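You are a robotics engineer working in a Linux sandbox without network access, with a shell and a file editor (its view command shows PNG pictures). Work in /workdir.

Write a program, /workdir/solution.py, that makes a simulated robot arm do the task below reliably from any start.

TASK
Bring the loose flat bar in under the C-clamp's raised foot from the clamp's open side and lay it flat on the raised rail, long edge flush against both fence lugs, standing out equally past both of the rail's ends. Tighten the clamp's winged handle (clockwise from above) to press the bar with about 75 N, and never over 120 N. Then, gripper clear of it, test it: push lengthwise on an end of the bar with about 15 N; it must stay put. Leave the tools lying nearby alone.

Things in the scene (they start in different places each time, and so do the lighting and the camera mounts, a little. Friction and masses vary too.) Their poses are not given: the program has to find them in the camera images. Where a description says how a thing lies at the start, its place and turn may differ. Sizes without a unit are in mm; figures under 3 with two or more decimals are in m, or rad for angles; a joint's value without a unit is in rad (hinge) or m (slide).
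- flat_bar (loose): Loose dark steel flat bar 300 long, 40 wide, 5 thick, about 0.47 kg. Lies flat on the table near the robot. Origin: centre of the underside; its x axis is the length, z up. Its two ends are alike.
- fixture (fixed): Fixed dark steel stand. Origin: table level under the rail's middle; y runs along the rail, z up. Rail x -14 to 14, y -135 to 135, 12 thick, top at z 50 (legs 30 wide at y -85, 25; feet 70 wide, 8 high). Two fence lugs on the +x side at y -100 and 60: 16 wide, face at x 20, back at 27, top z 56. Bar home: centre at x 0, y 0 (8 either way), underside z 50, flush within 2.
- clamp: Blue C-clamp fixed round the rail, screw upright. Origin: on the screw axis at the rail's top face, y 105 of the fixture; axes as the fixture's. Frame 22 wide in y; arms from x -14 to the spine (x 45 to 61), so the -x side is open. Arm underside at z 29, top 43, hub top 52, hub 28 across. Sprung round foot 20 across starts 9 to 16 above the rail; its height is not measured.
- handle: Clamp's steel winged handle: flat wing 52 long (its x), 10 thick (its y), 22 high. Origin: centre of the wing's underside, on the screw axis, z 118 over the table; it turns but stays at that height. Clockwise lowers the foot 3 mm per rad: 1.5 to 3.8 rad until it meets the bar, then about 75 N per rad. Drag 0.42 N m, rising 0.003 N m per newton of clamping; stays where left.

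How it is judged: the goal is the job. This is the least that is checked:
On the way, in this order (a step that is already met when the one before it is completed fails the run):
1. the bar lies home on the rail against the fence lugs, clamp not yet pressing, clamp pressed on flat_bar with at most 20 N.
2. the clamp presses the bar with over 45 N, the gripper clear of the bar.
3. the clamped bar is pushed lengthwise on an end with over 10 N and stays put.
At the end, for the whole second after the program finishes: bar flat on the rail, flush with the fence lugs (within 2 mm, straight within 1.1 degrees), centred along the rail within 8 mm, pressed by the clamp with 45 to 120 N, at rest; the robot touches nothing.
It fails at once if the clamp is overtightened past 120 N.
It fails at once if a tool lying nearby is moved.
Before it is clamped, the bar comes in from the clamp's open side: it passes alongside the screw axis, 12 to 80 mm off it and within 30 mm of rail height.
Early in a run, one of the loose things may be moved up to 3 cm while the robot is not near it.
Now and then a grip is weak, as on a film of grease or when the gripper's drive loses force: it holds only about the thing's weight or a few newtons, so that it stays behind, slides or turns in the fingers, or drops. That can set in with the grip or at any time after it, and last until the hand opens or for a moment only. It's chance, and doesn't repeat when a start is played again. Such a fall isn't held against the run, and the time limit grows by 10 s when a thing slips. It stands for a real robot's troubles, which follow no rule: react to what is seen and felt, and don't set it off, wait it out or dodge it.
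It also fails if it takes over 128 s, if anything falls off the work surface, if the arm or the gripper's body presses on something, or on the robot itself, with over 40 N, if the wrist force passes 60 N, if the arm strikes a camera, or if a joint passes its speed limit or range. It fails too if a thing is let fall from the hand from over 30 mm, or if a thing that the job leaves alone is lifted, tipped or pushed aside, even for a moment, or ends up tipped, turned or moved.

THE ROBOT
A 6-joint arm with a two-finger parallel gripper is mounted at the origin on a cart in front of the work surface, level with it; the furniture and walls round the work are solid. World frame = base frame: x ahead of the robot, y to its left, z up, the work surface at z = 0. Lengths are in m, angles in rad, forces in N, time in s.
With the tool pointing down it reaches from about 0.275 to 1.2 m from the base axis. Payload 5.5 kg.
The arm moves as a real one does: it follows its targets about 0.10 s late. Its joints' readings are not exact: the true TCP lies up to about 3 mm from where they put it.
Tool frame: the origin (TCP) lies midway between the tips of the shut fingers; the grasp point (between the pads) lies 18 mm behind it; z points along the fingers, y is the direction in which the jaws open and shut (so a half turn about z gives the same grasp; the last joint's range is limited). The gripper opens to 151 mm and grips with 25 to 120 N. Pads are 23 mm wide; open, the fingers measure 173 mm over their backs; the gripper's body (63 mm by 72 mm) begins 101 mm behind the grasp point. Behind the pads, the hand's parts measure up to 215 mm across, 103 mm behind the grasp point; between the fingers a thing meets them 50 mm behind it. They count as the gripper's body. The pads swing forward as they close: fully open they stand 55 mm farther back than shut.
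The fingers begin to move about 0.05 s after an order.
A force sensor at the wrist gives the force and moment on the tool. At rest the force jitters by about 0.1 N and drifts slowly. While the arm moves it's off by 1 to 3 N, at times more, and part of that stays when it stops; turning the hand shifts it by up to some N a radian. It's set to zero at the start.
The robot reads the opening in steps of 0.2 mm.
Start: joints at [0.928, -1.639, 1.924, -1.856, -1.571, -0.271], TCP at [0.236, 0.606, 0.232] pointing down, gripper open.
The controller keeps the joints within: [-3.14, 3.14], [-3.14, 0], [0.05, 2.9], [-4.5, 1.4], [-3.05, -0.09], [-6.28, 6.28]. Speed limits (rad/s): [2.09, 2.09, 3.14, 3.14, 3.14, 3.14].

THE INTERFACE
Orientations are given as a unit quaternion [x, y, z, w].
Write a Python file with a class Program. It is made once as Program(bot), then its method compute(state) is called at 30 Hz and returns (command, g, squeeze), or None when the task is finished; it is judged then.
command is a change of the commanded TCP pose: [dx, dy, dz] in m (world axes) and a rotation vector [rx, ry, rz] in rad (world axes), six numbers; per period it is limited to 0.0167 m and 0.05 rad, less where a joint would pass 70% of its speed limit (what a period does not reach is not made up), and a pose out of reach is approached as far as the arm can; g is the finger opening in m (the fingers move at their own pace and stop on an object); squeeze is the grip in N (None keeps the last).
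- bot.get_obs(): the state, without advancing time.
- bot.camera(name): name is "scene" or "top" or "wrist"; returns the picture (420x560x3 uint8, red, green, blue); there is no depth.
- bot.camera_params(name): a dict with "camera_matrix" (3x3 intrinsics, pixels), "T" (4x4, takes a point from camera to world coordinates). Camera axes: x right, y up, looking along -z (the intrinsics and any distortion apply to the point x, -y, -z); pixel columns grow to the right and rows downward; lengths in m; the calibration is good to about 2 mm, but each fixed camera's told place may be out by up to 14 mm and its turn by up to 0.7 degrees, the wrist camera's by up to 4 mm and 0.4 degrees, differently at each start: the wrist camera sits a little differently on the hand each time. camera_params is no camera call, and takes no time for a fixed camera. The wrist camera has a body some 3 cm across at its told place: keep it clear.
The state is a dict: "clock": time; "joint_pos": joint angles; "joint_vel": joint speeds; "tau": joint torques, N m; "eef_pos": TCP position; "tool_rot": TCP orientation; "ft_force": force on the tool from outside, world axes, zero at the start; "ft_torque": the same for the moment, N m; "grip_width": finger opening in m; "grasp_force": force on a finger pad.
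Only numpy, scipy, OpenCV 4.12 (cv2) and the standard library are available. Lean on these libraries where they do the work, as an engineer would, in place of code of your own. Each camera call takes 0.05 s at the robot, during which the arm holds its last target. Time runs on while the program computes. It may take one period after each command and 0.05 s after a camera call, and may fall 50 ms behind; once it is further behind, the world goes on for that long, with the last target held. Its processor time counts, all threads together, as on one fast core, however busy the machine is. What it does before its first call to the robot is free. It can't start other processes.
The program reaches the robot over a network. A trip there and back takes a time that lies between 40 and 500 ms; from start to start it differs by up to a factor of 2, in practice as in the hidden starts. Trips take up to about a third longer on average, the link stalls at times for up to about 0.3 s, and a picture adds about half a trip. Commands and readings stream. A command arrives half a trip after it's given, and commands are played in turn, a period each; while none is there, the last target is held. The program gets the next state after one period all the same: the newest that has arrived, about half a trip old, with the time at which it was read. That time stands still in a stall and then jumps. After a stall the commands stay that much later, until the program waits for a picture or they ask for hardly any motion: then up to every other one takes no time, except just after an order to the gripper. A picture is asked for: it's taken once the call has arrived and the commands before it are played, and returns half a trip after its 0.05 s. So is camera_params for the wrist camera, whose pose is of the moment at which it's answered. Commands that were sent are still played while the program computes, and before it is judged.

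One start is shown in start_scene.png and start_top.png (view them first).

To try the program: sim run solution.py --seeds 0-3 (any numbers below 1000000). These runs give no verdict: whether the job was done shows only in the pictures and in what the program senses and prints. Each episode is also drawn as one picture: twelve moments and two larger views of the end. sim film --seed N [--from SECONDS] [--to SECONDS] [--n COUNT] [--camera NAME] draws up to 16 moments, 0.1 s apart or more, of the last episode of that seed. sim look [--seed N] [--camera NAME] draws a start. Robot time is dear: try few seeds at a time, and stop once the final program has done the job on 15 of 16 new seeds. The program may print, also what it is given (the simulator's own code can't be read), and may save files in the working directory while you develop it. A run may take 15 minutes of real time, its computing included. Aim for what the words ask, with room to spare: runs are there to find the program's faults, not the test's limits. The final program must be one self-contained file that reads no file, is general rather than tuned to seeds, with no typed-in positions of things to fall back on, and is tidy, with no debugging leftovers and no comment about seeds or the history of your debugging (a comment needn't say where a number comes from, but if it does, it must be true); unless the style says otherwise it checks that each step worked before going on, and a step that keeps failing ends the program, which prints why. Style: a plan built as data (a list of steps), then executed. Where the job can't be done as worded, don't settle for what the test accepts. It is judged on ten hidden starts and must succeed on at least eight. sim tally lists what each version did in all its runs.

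View /workdir/start_scene.png

View /workdir/start_top.png

```bash
cd /workdir; ls -la; sim --help; sim run --help; sim film --help; sim look --help; nproc; python3 -V
```

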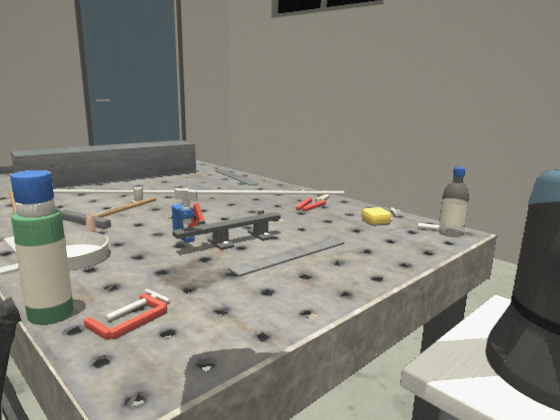

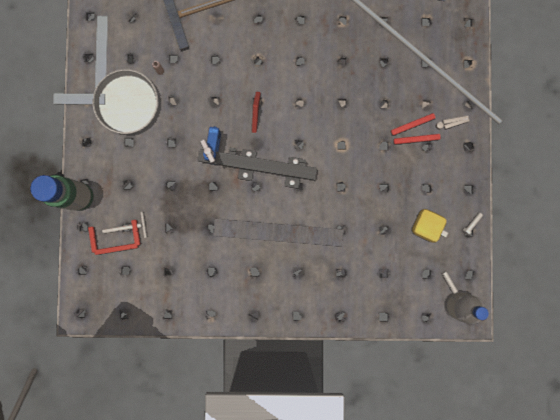

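```text
total 676
drwxr-xr-x  3 agent agent   4096 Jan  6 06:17 .
drwxr-xr-x 23 root  root    4096 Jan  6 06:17 ..
drwxr-xr-x  2 agent agent   4096 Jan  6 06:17 pics
-rw-r--r--  1 agent agent 338803 Jan  1  1970 start_scene.png
-rw-r--r--  1 agent agent 336639 Jan  1  1970 start_top.png
usage: sim [-h] {run,look,film,tally} ...

positional arguments:
  {run,look,film,tally}

options:
  -h, --help            show this help message and exit
usage: sim run [-h] [--seeds SEEDS] [--film] program

positional arguments:
  program

options:
  -h, --help     show this help message and exit
  --seeds SEEDS
  --film
usage: sim film [-h] [--seed SEED] [--from START] [--to STOP] [--n N]
                [--camera CAMERA]

options:
  -h, --help       show this help message and exit
  --seed SEED
  --from START
  --to STOP
  --n N
  --camera CAMERA
usage: sim look [-h] [--seed SEED] [--camera CAMERA]

options:
  -h, --help       show this help message and exit
  --seed SEED
  --camera CAMERA
4
Python 3.13.15
```

```bash
cd /workdir; for s in 0 1 2 3 4 5; do sim look --seed $s --camera top; done; sim look --seed 0 --camera wrist; sim look --seed 1; ls pics; sim tally
```

```text
picture: /workdir/pics/look_1.png
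picture: /workdir/pics/look_2.png
picture: /workdir/pics/look_3.png
picture: /workdir/pics/look_4.png
picture: /workdir/pics/look_5.png
picture: /workdir/pics/look_6.png
picture: /workdir/pics/look_7.png
picture: /workdir/pics/look_8.png
look_1.png
look_2.png
look_3.png
look_4.png
look_5.png
look_6.png
look_7.png
look_8.png
no runs yet
```

```bash
cd /workdir; python3 -c "
import cv2,numpy as np
im=[cv2.imread(f'pics/look_{i}.png') for i in range(1,9)]
print([i.shape for i in im])
im=[cv2.resize(i,(560,420)) for i in im]
cv2.imwrite('m.png',np.vstack([np.hstack(im[0:3]),np.hstack(im[3:6]),np.hstack(im[6:8]+[im[0]*0])]))"
```

View /workdir/m.png

```text
[(420, 560, 3), (420, 560, 3), (420, 560, 3), (420, 560, 3), (420, 560, 3), (420, 560, 3), (420, 560, 3), (420, 560, 3)]
```

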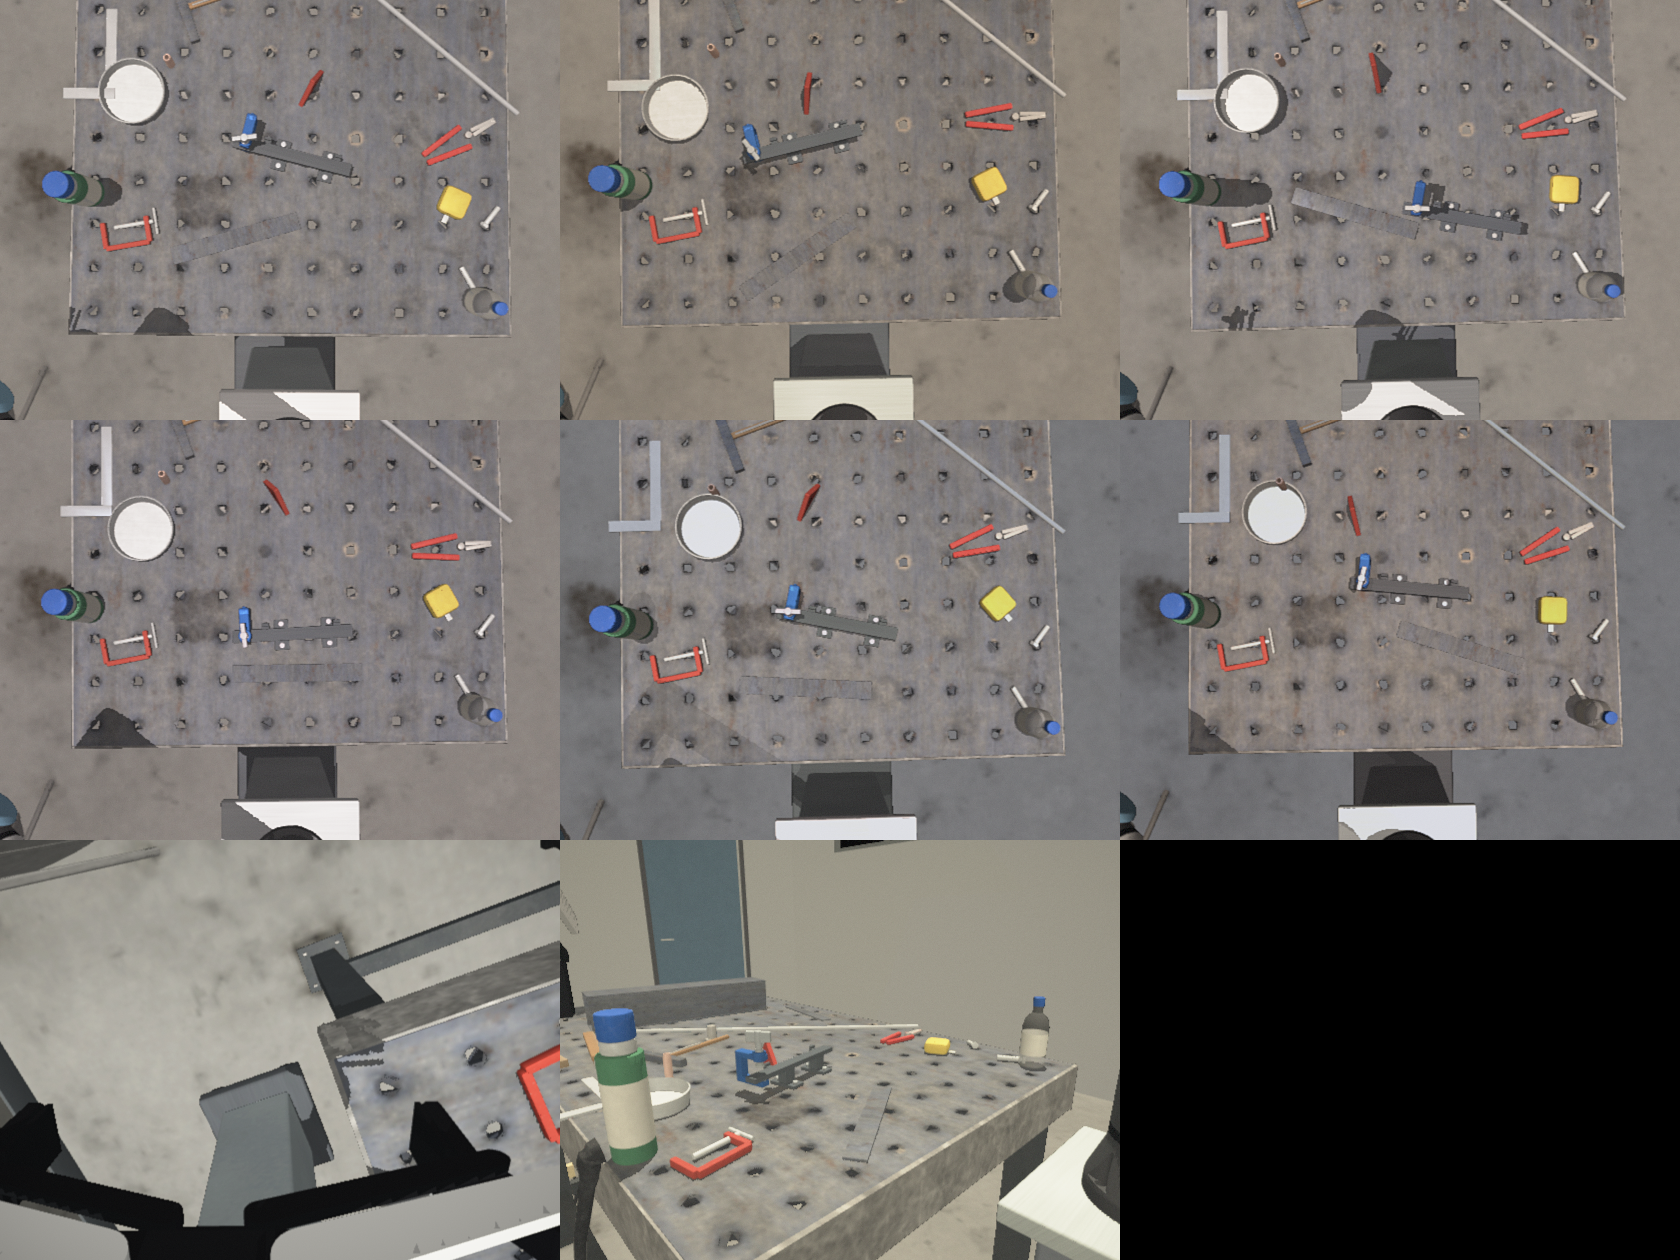

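```bash
cd /workdir; mkdir -p d; cat > p0.py <<'E'
import numpy as np, cv2, pickle, time
from scipy.spatial.transform import Rotation as R
np.set_printoptions(precision=4,suppress=True,linewidth=150)
class Program:
    def __init__(s,bot):
        s.bot=bot; s.g=s.run(); s.st=bot.get_obs(); print(s.st)
        s.p=np.array(s.st['eef_pos']); s.R=R.from_quat(s.st['tool_rot']); print(s.R.as_matrix())
        s.D=[]
    def snap(s,n):
        t=s.bot.get_obs()['clock']
        im=s.bot.camera(n); t1=s.bot.get_obs()['clock']; c=s.bot.camera_params(n); o=s.bot.get_obs()
        print(n,t,t1,o['clock'],c)
        s.D.append((n,im,c,o))
    def run(s):
        for n in ('top','scene','wrist'): s.snap(n)
        yield
    def compute(s,st):
        if not s.D:
            for n in ('top','scene','wrist'): s.snap(n)
            pickle.dump(s.D,open('d/p0.pkl','wb'))
        return None
E
sim run p0.py --seeds 0; ls d pics
```

```text
seed 0: ran (2.78 s)
  peaks (forces smoothed over 0.04 s; joint_speed as a share of its limit): {'wrist_N': 0.04, 'joint_speed': 0.0}
  printed:
    {'clock': 0.0, 'joint_pos': array([ 0.928 , -1.6387,  1.9242, -1.8563, -1.5708, -0.271 ]), 'joint_vel': array([ 0.0002, -0.0002, -0.0005, -0.0002, -0.0008, -0.0001]), 'tau': array([  0.0044, -40.6354, -47.2055,  -4.5258,   0.016 ,   0.0015]), 'eef_pos': array([0.2361, 0.6056, 0.232 ]), 'tool_rot': array([ 0.8256,  0.5642, -0.    ,  0.    ]), 'ft_force': array([0., 0., 0.]), 'ft_torque': array([-0.0001, -0.0012,  0.0007]), 'grasp_force': 0.0, 'grip_width': 0.150738}
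    [[ 0.3633  0.9317 -0.    ]
     [ 0.9317 -0.3633 -0.    ]
     [-0.     -0.     -1.    ]]
    top 0.0 0.2833 0.2833 {'camera_matrix': array([[612.5074,   0.    , 276.8994],
           [  0.    , 612.5074, 205.2769],
           [  0.    ,   0.    ,   1.    ]]), 'T': array([[-0.003 ,  0.9988, -0.0479,  0.5118],
           [-1.    , -0.003 ,  0.0009,  0.0334],
           [ 0.0008,  0.0479,  0.9988,  1.4118],
           [ 0.    ,  0.    ,  0.    ,  1.    ]])}
    scene 0.2833 0.6833 0.6833 {'camera_matrix': array([[434.0232,   0.    , 281.7201],
           [  0.    , 434.0232, 207.9453],
           [  0.    ,   0.    ,   1.    ]]), 'T': array([[-0.7183,  0.1839, -0.671 , -0.0771],
           [-0.6952, -0.2273,  0.682 ,  0.6163],
           [-0.0271,  0.9563,  0.2911,  0.3562],
           [ 0.    ,  0.    ,  0.    ,  1.    ]])}
    wrist 0.6833 1.1083 1.3583 {'camera_matrix': array([[445.4684,   0.    , 274.7258],
           [  0.    , 445.4684, 209.0118],
           [  0.    ,   0.    ,   1.    ]]), 'T': array([[ 0.9319,  0.3402,  0.1256,  0.2885],
           [-0.3626,  0.8739,  0.3237,  0.6874],
           [ 0.0004, -0.3473,  0.9378,  0.4538],
           [ 0.    ,  0.    ,  0.    ,  1.    ]])}
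1 run
d:
p0.pkl

pics:
look_1.png
look_2.png
look_3.png
look_4.png
look_5.png
look_6.png
look_7.png
look_8.png
```

```bash
cd /workdir; cat > fw.py <<'E'
import numpy as np, cv2, pickle, time, os
from scipy.spatial.transform import Rotation as R
np.set_printoptions(precision=4,suppress=True,linewidth=150)
def down(yaw): return R.from_euler('z',yaw)*R.from_euler('x',np.pi)
class Base:
    def __init__(s,bot):
        s.bot=bot; s.st=bot.get_obs()
        s.p=np.array(s.st['eef_pos']); m=R.from_quat(s.st['tool_rot']).as_matrix(); s.yaw=np.arctan2(m[1,0],m[0,0])
        s.D=[]; s.L=[]; s.w=0.151; s.sq=40; s.gen=s.run(); s.tag=''
    def snap(s,n):
        im=s.bot.camera(n); o=s.bot.get_obs(); c=s.bot.camera_params(n)
        s.D.append((n,im,c,o)); return im,c
    def step(s,p,yaw):
        d=np.r_[p-s.p,0,0,yaw-s.yaw]; s.p=np.array(p,float); s.yaw=yaw; return d
    def hold(s,t):
        for _ in range(int(t*30)): yield np.zeros(6)
    def move(s,p,yaw=None,v=0.3,w=1.2):
        p=np.array(p,float); yaw=s.yaw if yaw is None else yaw; p0,y0=s.p.copy(),s.yaw
        d=np.linalg.norm(p-p0)
        T=max(1.5*d/v,1.5*abs(yaw-y0)/w,np.sqrt(6*d/1.2),0.2); n=int(T*30)+1
        for i in range(1,n+1):
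            u=i/n; u=u*u*(3-2*u); yield s.step(p0+(p-p0)*u,y0+(yaw-y0)*u)
    def compute(s,st):
        s.st=st
        s.L.append((s.tag,s.p.copy(),s.yaw,s.w,st))
        try: return next(s.gen),s.w,s.sq
        except StopIteration:
            i=0
            while os.path.exists(f'd/{s.name}_{i}.pkl'): i+=1
            pickle.dump((s.D,s.L),open(f'd/{s.name}_{i}.pkl','wb')); print('saved',i)
            return None
E
cat fw.py > p1.py; cat >> p1.py <<'E'
class Program(Base):
    name='p1'
    def run(s):
        im,c=s.snap('top'); s.snap('scene'); s.snap('wrist')
        h=cv2.cvtColor(im,cv2.COLOR_RGB2HSV); m=((h[...,0]>100)&(h[...,0]<120)&(h[...,1]>130)&(h[...,2]>50)); m[:,:130]=0; m[:,430:]=0
        v,u=np.nonzero(m); u,v=u.mean(),v.mean(); K,T=c['camera_matrix'],c['T']
        d=T[:3,:3]@np.array([(u-K[0,2])/K[0,0],-(v-K[1,2])/K[0,0],-1]); P=T[:3,3]+d*(0.09-T[2,3])/d[2]; print(P)
        f=np.array([P[0]-0.03,P[1]-0.105,0])
        yield from s.move(s.p+[0,0,0.1])
        yield from s.move([0.45,0.03,0.33],np.pi/2); yield from s.hold(.4); s.snap('wrist')
        yield from s.move(f+[0,0.03,0.2],np.pi/2); yield from s.hold(.4); s.snap('wrist')
        yield from s.move(f+[-0.05,0,0.19],0); yield from s.hold(.4); s.snap('wrist')
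        yield from s.move([0.43,0.03,0.2],0); yield from s.hold(.4); s.snap('wrist')
        yield from s.move(f+[0,-0.03,0.2],-np.pi/2); yield from s.hold(.4); s.snap('wrist')
E
sim run p1.py --seeds 0-3
cat > show.py <<'E'
import sys,pickle,cv2,numpy as np
ims=[]
for f in sys.argv[2:]:
    D=pickle.load(open(f,'rb'))[0]
    ims+=[d[1][...,::-1] for d in eval('D['+sys.argv[1]+']')]
while len(ims)%3: ims.append(ims[0]*0)
cv2.imwrite('m.png',np.vstack([np.hstack(ims[i:i+3]) for i in range(0,len(ims),3)]))
E
python3 show.py 3: d/p1_0.pkl d/p1_1.pkl
```

View /workdir/m.png

```text
seed 0: ran (18.53 s)
  peaks (forces smoothed over 0.04 s; joint_speed as a share of its limit): {'wrist_N': 1.55, 'joint_speed': 0.39}
  printed:
    [0.7466 0.0916 0.09  ]
    saved 0
seed 1: ran (17.32 s)
  peaks (forces smoothed over 0.04 s; joint_speed as a share of its limit): {'wrist_N': 1.65, 'joint_speed': 0.42}
  printed:
    [0.684  0.2051 0.09  ]
    saved 1
seed 2: ran (18.81 s)
  peaks (forces smoothed over 0.04 s; joint_speed as a share of its limit): {'wrist_N': 1.68, 'joint_speed': 0.35}
  printed:
    [ 0.5837 -0.0269  0.09  ]
    saved 2
seed 3: ran (18.07 s)
  peaks (forces smoothed over 0.04 s; joint_speed as a share of its limit): {'wrist_N': 3.11, 'joint_speed': 0.36}
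  printed:
    [0.5648 0.0815 0.09  ]
    saved 3
seed 0 drawn, picture: /workdir/pics/film_5_0.png
seed 1 drawn, picture: /workdir/pics/film_5_1.png
seed 2 drawn, picture: /workdir/pics/film_5_2.png
seed 3 drawn, picture: /workdir/pics/film_5_3.png
4 run
```

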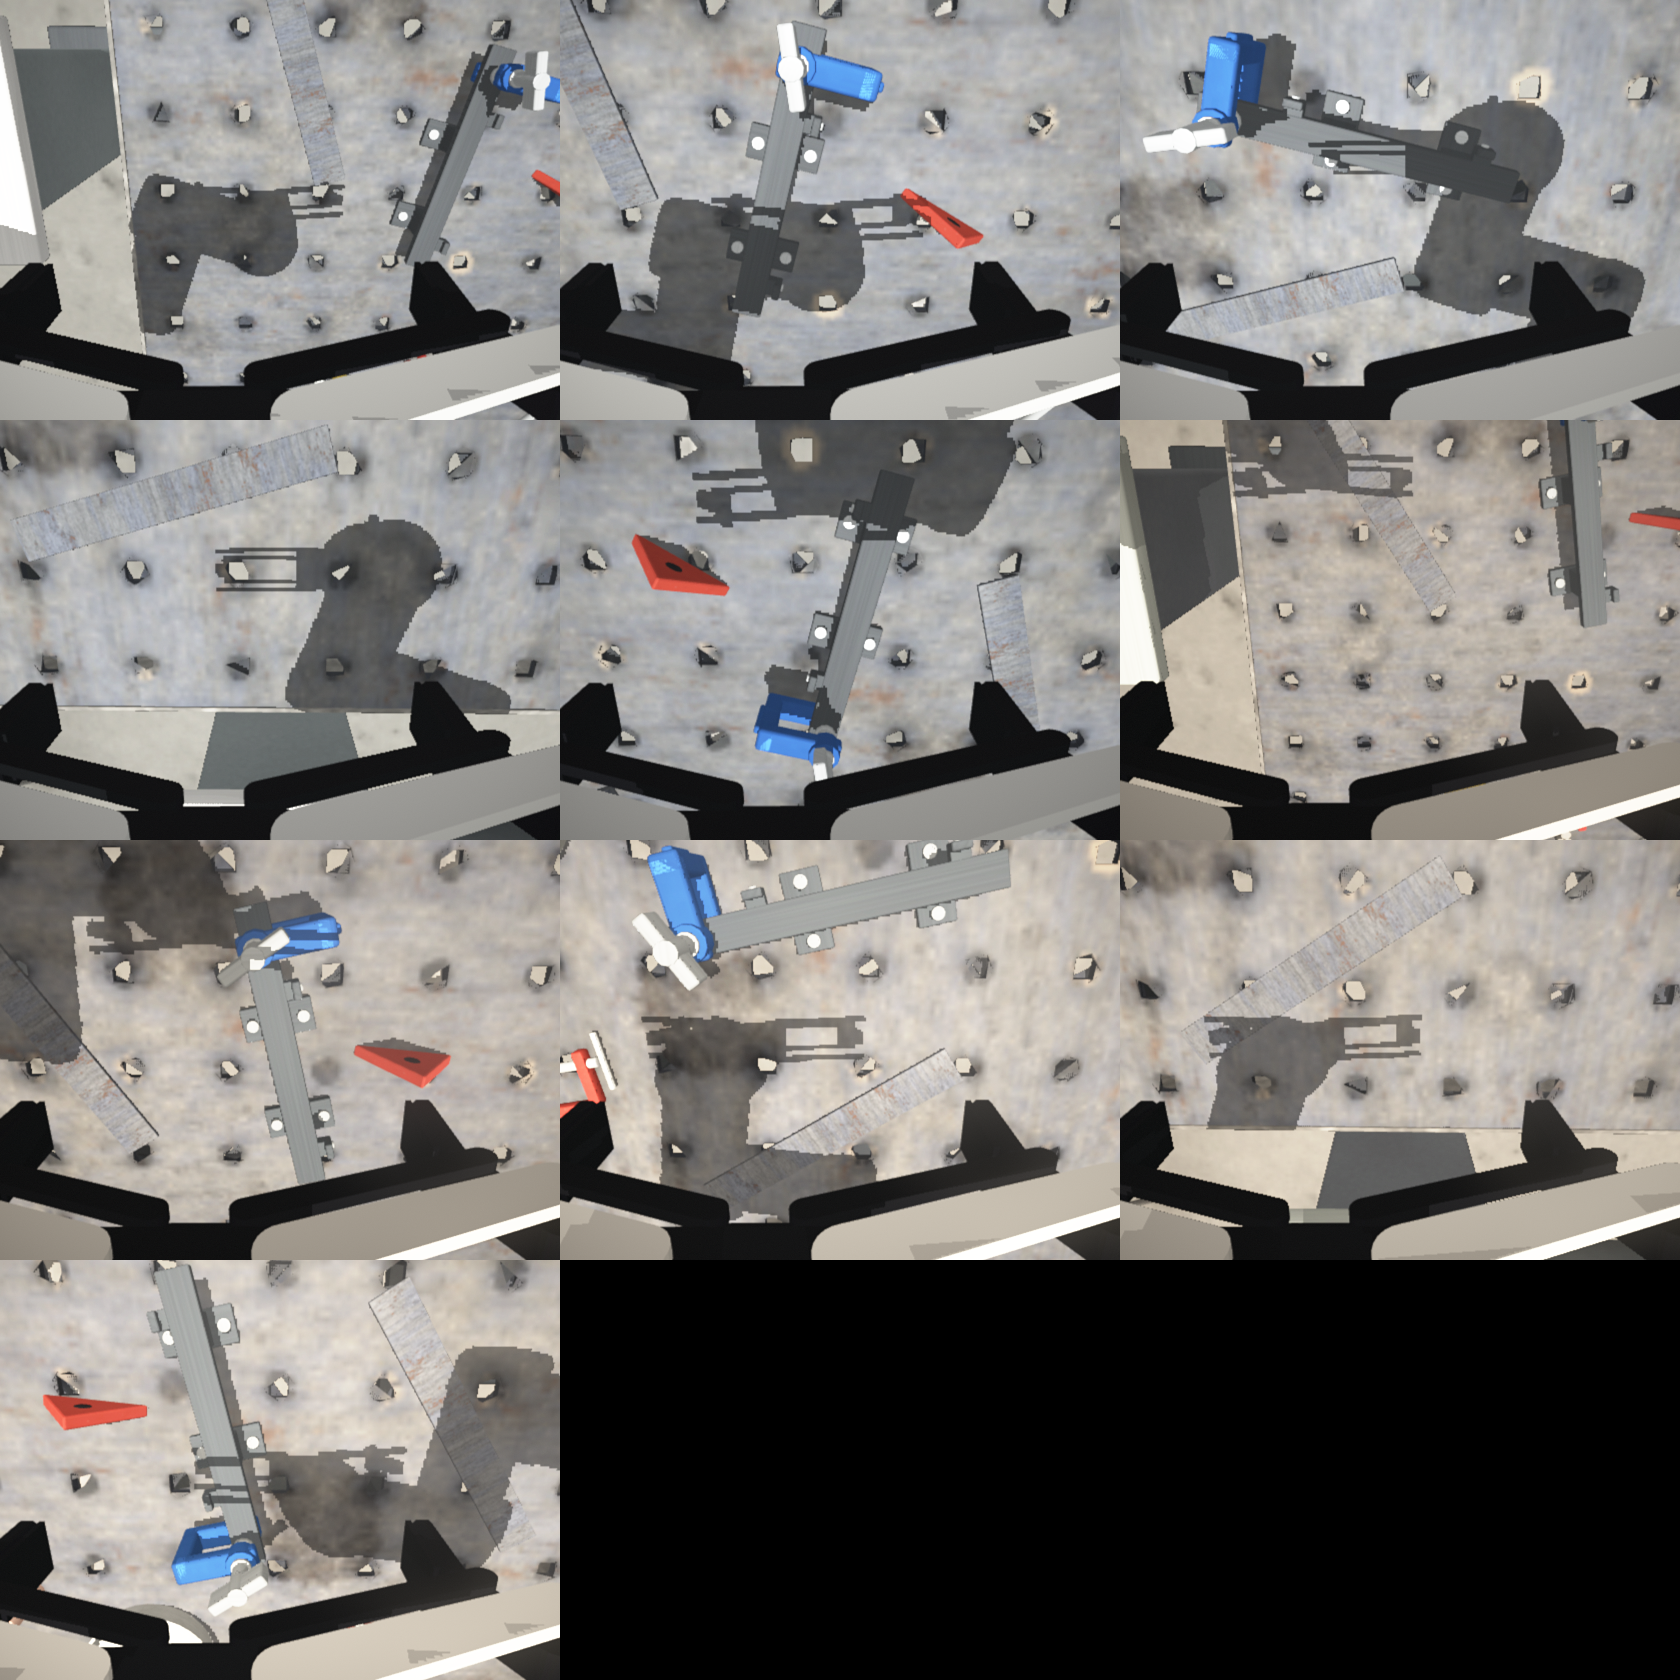

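```bash
cd /workdir; cat > a1.py <<'E'
import pickle,cv2,numpy as np
from scipy.spatial.transform import Rotation as R
np.set_printoptions(precision=4,suppress=True,linewidth=170)
for k in range(4):
    D,L=pickle.load(open(f'd/p1_{k}.pkl','rb'))
    print(D[0][2]['T'][:3,3],D[0][2]['camera_matrix'][[0,0,1],[0,2,2]],D[2][2]['camera_matrix'][[0,0,1],[0,2,2]],D[2][2].keys())
    for n,im,c,o in D[2:]:
        H=np.eye(4);H[:3,:3]=R.from_quat(o['tool_rot']).as_matrix();H[:3,3]=o['eef_pos']
        X=np.linalg.inv(H)@c['T']; print(X[:3,3],R.from_matrix(X[:3,:3]).as_euler('xyz',degrees=True),o['eef_pos'],o['ft_force'],o['ft_torque'],o['joint_pos'][[0,5]])
ims=[pickle.load(open(f'd/p1_{k}.pkl','rb'))[0][i][1][...,::-1] for k,i in ((2,4),(2,6),(3,4),(3,5))]
ims=[cv2.resize(i,None,fx=1.7,fy=1.7,interpolation=cv2.INTER_CUBIC) for i in ims]
cv2.imwrite('m.png',np.vstack([np.hstack(ims[:2]),np.hstack(ims[2:])]))
ims=[pickle.load(open(f'd/p1_{k}.pkl','rb'))[0][0][1][90:330,140:420,::-1] for k in range(4)]
ims=[cv2.resize(i,None,fx=3,fy=3,interpolation=cv2.INTER_CUBIC) for i in ims]
cv2.imwrite('m2.png',np.vstack([np.hstack(ims[:2]),np.hstack(ims[2:])]))
E
python3 a1.py
```

View /workdir/m.png

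View /workdir/m2.png

```text
[0.5118 0.0334 1.4118] [612.5074 276.8994 205.2769] [445.4684 274.7258 209.0118] dict_keys(['camera_matrix', 'T'])
[ 0.0952  0.0191 -0.2218] [159.6803   0.021   89.9575] [0.2362 0.6056 0.232 ] [ 0.0697 -0.0108 -0.0206] [-0.0069  0.0061  0.0013] [ 0.928 -0.271]
[ 0.0952  0.0191 -0.2218] [159.6803   0.021   89.9588] [0.45 0.03 0.33] [-1.1445  0.1794 -0.0672] [-0.0102  0.0505  0.0101] [-0.3295 -1.9003]
[ 0.0952  0.0191 -0.2218] [159.6797   0.0217  89.958 ] [0.7166 0.0166 0.2   ] [-0.9834  0.1941  0.2373] [-0.0201  0.052  -0.0074] [-0.222  -1.7928]
[ 0.0952  0.0191 -0.2218] [159.6804   0.0211  89.9581] [ 0.6666 -0.0134  0.19  ] [ 2.0173 -2.1326 -0.0882] [-0.074  -0.054  -0.0164] [-0.2841 -0.284 ]
[ 0.0952  0.0191 -0.2218] [159.6797   0.0214  89.9595] [0.43 0.03 0.2 ] [ 2.0077 -2.0092  0.1283] [-0.0796 -0.0341 -0.0247] [-0.3458 -0.3458]
[ 0.0952  0.0191 -0.2218] [159.6799   0.0212  89.9579] [ 0.7166 -0.0434  0.2   ] [-0.098  -5.0991 -0.1706] [-0.1888  0.0248 -0.0508] [-0.3052  1.2656]
[0.5017 0.0257 1.401 ] [612.5074 276.8994 205.2769] [445.4684 274.7258 209.0118] dict_keys(['camera_matrix', 'T'])
[ 0.0952  0.0191 -0.2218] [159.6801   0.021   89.9586] [0.2362 0.6056 0.232 ] [-0.0546  0.0981  0.053 ] [-0.0053 -0.0061  0.0068] [ 0.928 -0.271]
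[ 0.0952  0.0191 -0.2218] [159.6797   0.0207  89.9591] [0.45 0.03 0.33] [0.4906 0.8252 0.1113] [-0.0145  0.0173  0.0032] [-0.3295 -1.9003]
[ 0.0952  0.0191 -0.2218] [159.6806   0.0219  89.9588] [0.654  0.1301 0.2   ] [0.3918 0.424  0.1128] [-0.001   0.0187  0.0072] [-0.0677 -1.6385]
[ 0.0952  0.0191 -0.2218] [159.6806   0.0218  89.9597] [0.604  0.1001 0.19  ] [-1.8217  0.2106  0.1258] [-0.0026  0.0221 -0.0097] [-0.124 -0.124]
[ 0.0952  0.0191 -0.2218] [159.6806   0.0209  89.9576] [0.43 0.03 0.2 ] [-1.9805  0.0258  0.1644] [-0.0017  0.0123 -0.0028] [-0.3459 -0.3459]
[ 0.0952  0.0191 -0.2218] [159.6803   0.0225  89.959 ] [0.654  0.0701 0.2   ] [-2.5175  2.5073 -0.1761] [ 0.0104  0.0294 -0.0725] [-0.161   1.4098]
[0.495  0.0144 1.4388] [612.5074 276.8994 205.2769] [445.4684 274.7258 209.0118] dict_keys(['camera_matrix', 'T'])
[ 0.0952  0.0191 -0.2218] [159.6812   0.0216  89.9584] [0.2361 0.6056 0.232 ] [ 0.0749 -0.0802  0.0986] [ 0.0085 -0.0001  0.0041] [ 0.928 -0.271]
[ 0.0952  0.0191 -0.2218] [159.6799   0.0214  89.9598] [0.45 0.03 0.33] [0.0246 0.1421 0.0922] [-0.0028  0.0261 -0.002 ] [-0.3295 -1.9003]
[ 0.0952  0.0191 -0.2218] [159.6805   0.0224  89.9594] [ 0.5537 -0.1019  0.2   ] [0.005  0.3152 0.049 ] [-0.0259  0.0185  0.0164] [-0.4961 -2.0669]
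[ 0.0952  0.0191 -0.2218] [159.6796   0.0208  89.9584] [ 0.5037 -0.1319  0.19  ] [-0.5342 -0.5395  0.1318] [-0.0189  0.0226 -0.0073] [-0.5968 -0.5968]
[ 0.0952  0.0191 -0.2218] [159.6801   0.0213  89.9602] [0.43 0.03 0.2 ] [-0.6837 -0.7744 -0.0802] [-0.0013 -0.0061 -0.0114] [-0.3458 -0.3459]
[ 0.0952  0.0191 -0.2218] [159.6797   0.0218  89.9587] [ 0.5537 -0.1619  0.2   ] [-1.3902  0.5284  0.0949] [-0.0202  0.0179 -0.0107] [-0.5908  0.98  ]
[0.5093 0.0144 1.432 ] [612.5074 276.8994 205.2769] [445.4684 274.7258 209.0118] dict_keys(['camera_matrix', 'T'])
[ 0.0952  0.0191 -0.2218] [159.6806   0.0213  89.9588] [0.2362 0.6056 0.232 ] [ 0.0062 -0.0007 -0.125 ] [-0.0065  0.0052  0.0139] [ 0.928 -0.271]
[ 0.0952  0.0191 -0.2218] [159.681    0.0204  89.9594] [0.45 0.03 0.33] [-0.1539  0.1213 -0.1563] [-0.0055  0.0192 -0.0001] [-0.3295 -1.9003]
[ 0.0952  0.0191 -0.2218] [159.6808   0.0219  89.958 ] [0.5348 0.0065 0.2   ] [-0.4151  0.004  -0.2583] [-0.0135  0.0081 -0.006 ] [-0.3192 -1.89  ]
[ 0.0952  0.0191 -0.2218] [159.6803   0.0211  89.9587] [ 0.4848 -0.0235  0.19  ] [ 0.2069 -0.7253 -0.1631] [-0.0305  0.0065 -0.0072] [-0.4151 -0.4151]
[ 0.0952  0.0191 -0.2218] [159.6795   0.0213  89.9591] [0.43 0.03 0.2 ] [ 0.0072 -0.785  -0.1108] [-0.0211  0.0193 -0.0079] [-0.3459 -0.3459]
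[ 0.0952  0.0191 -0.2218] [159.6796   0.0225  89.9594] [ 0.5348 -0.0535  0.2   ] [-0.4827 -0.9082 -0.1725] [-0.0317  0.0185  0.0048] [-0.4294  1.1414]
```

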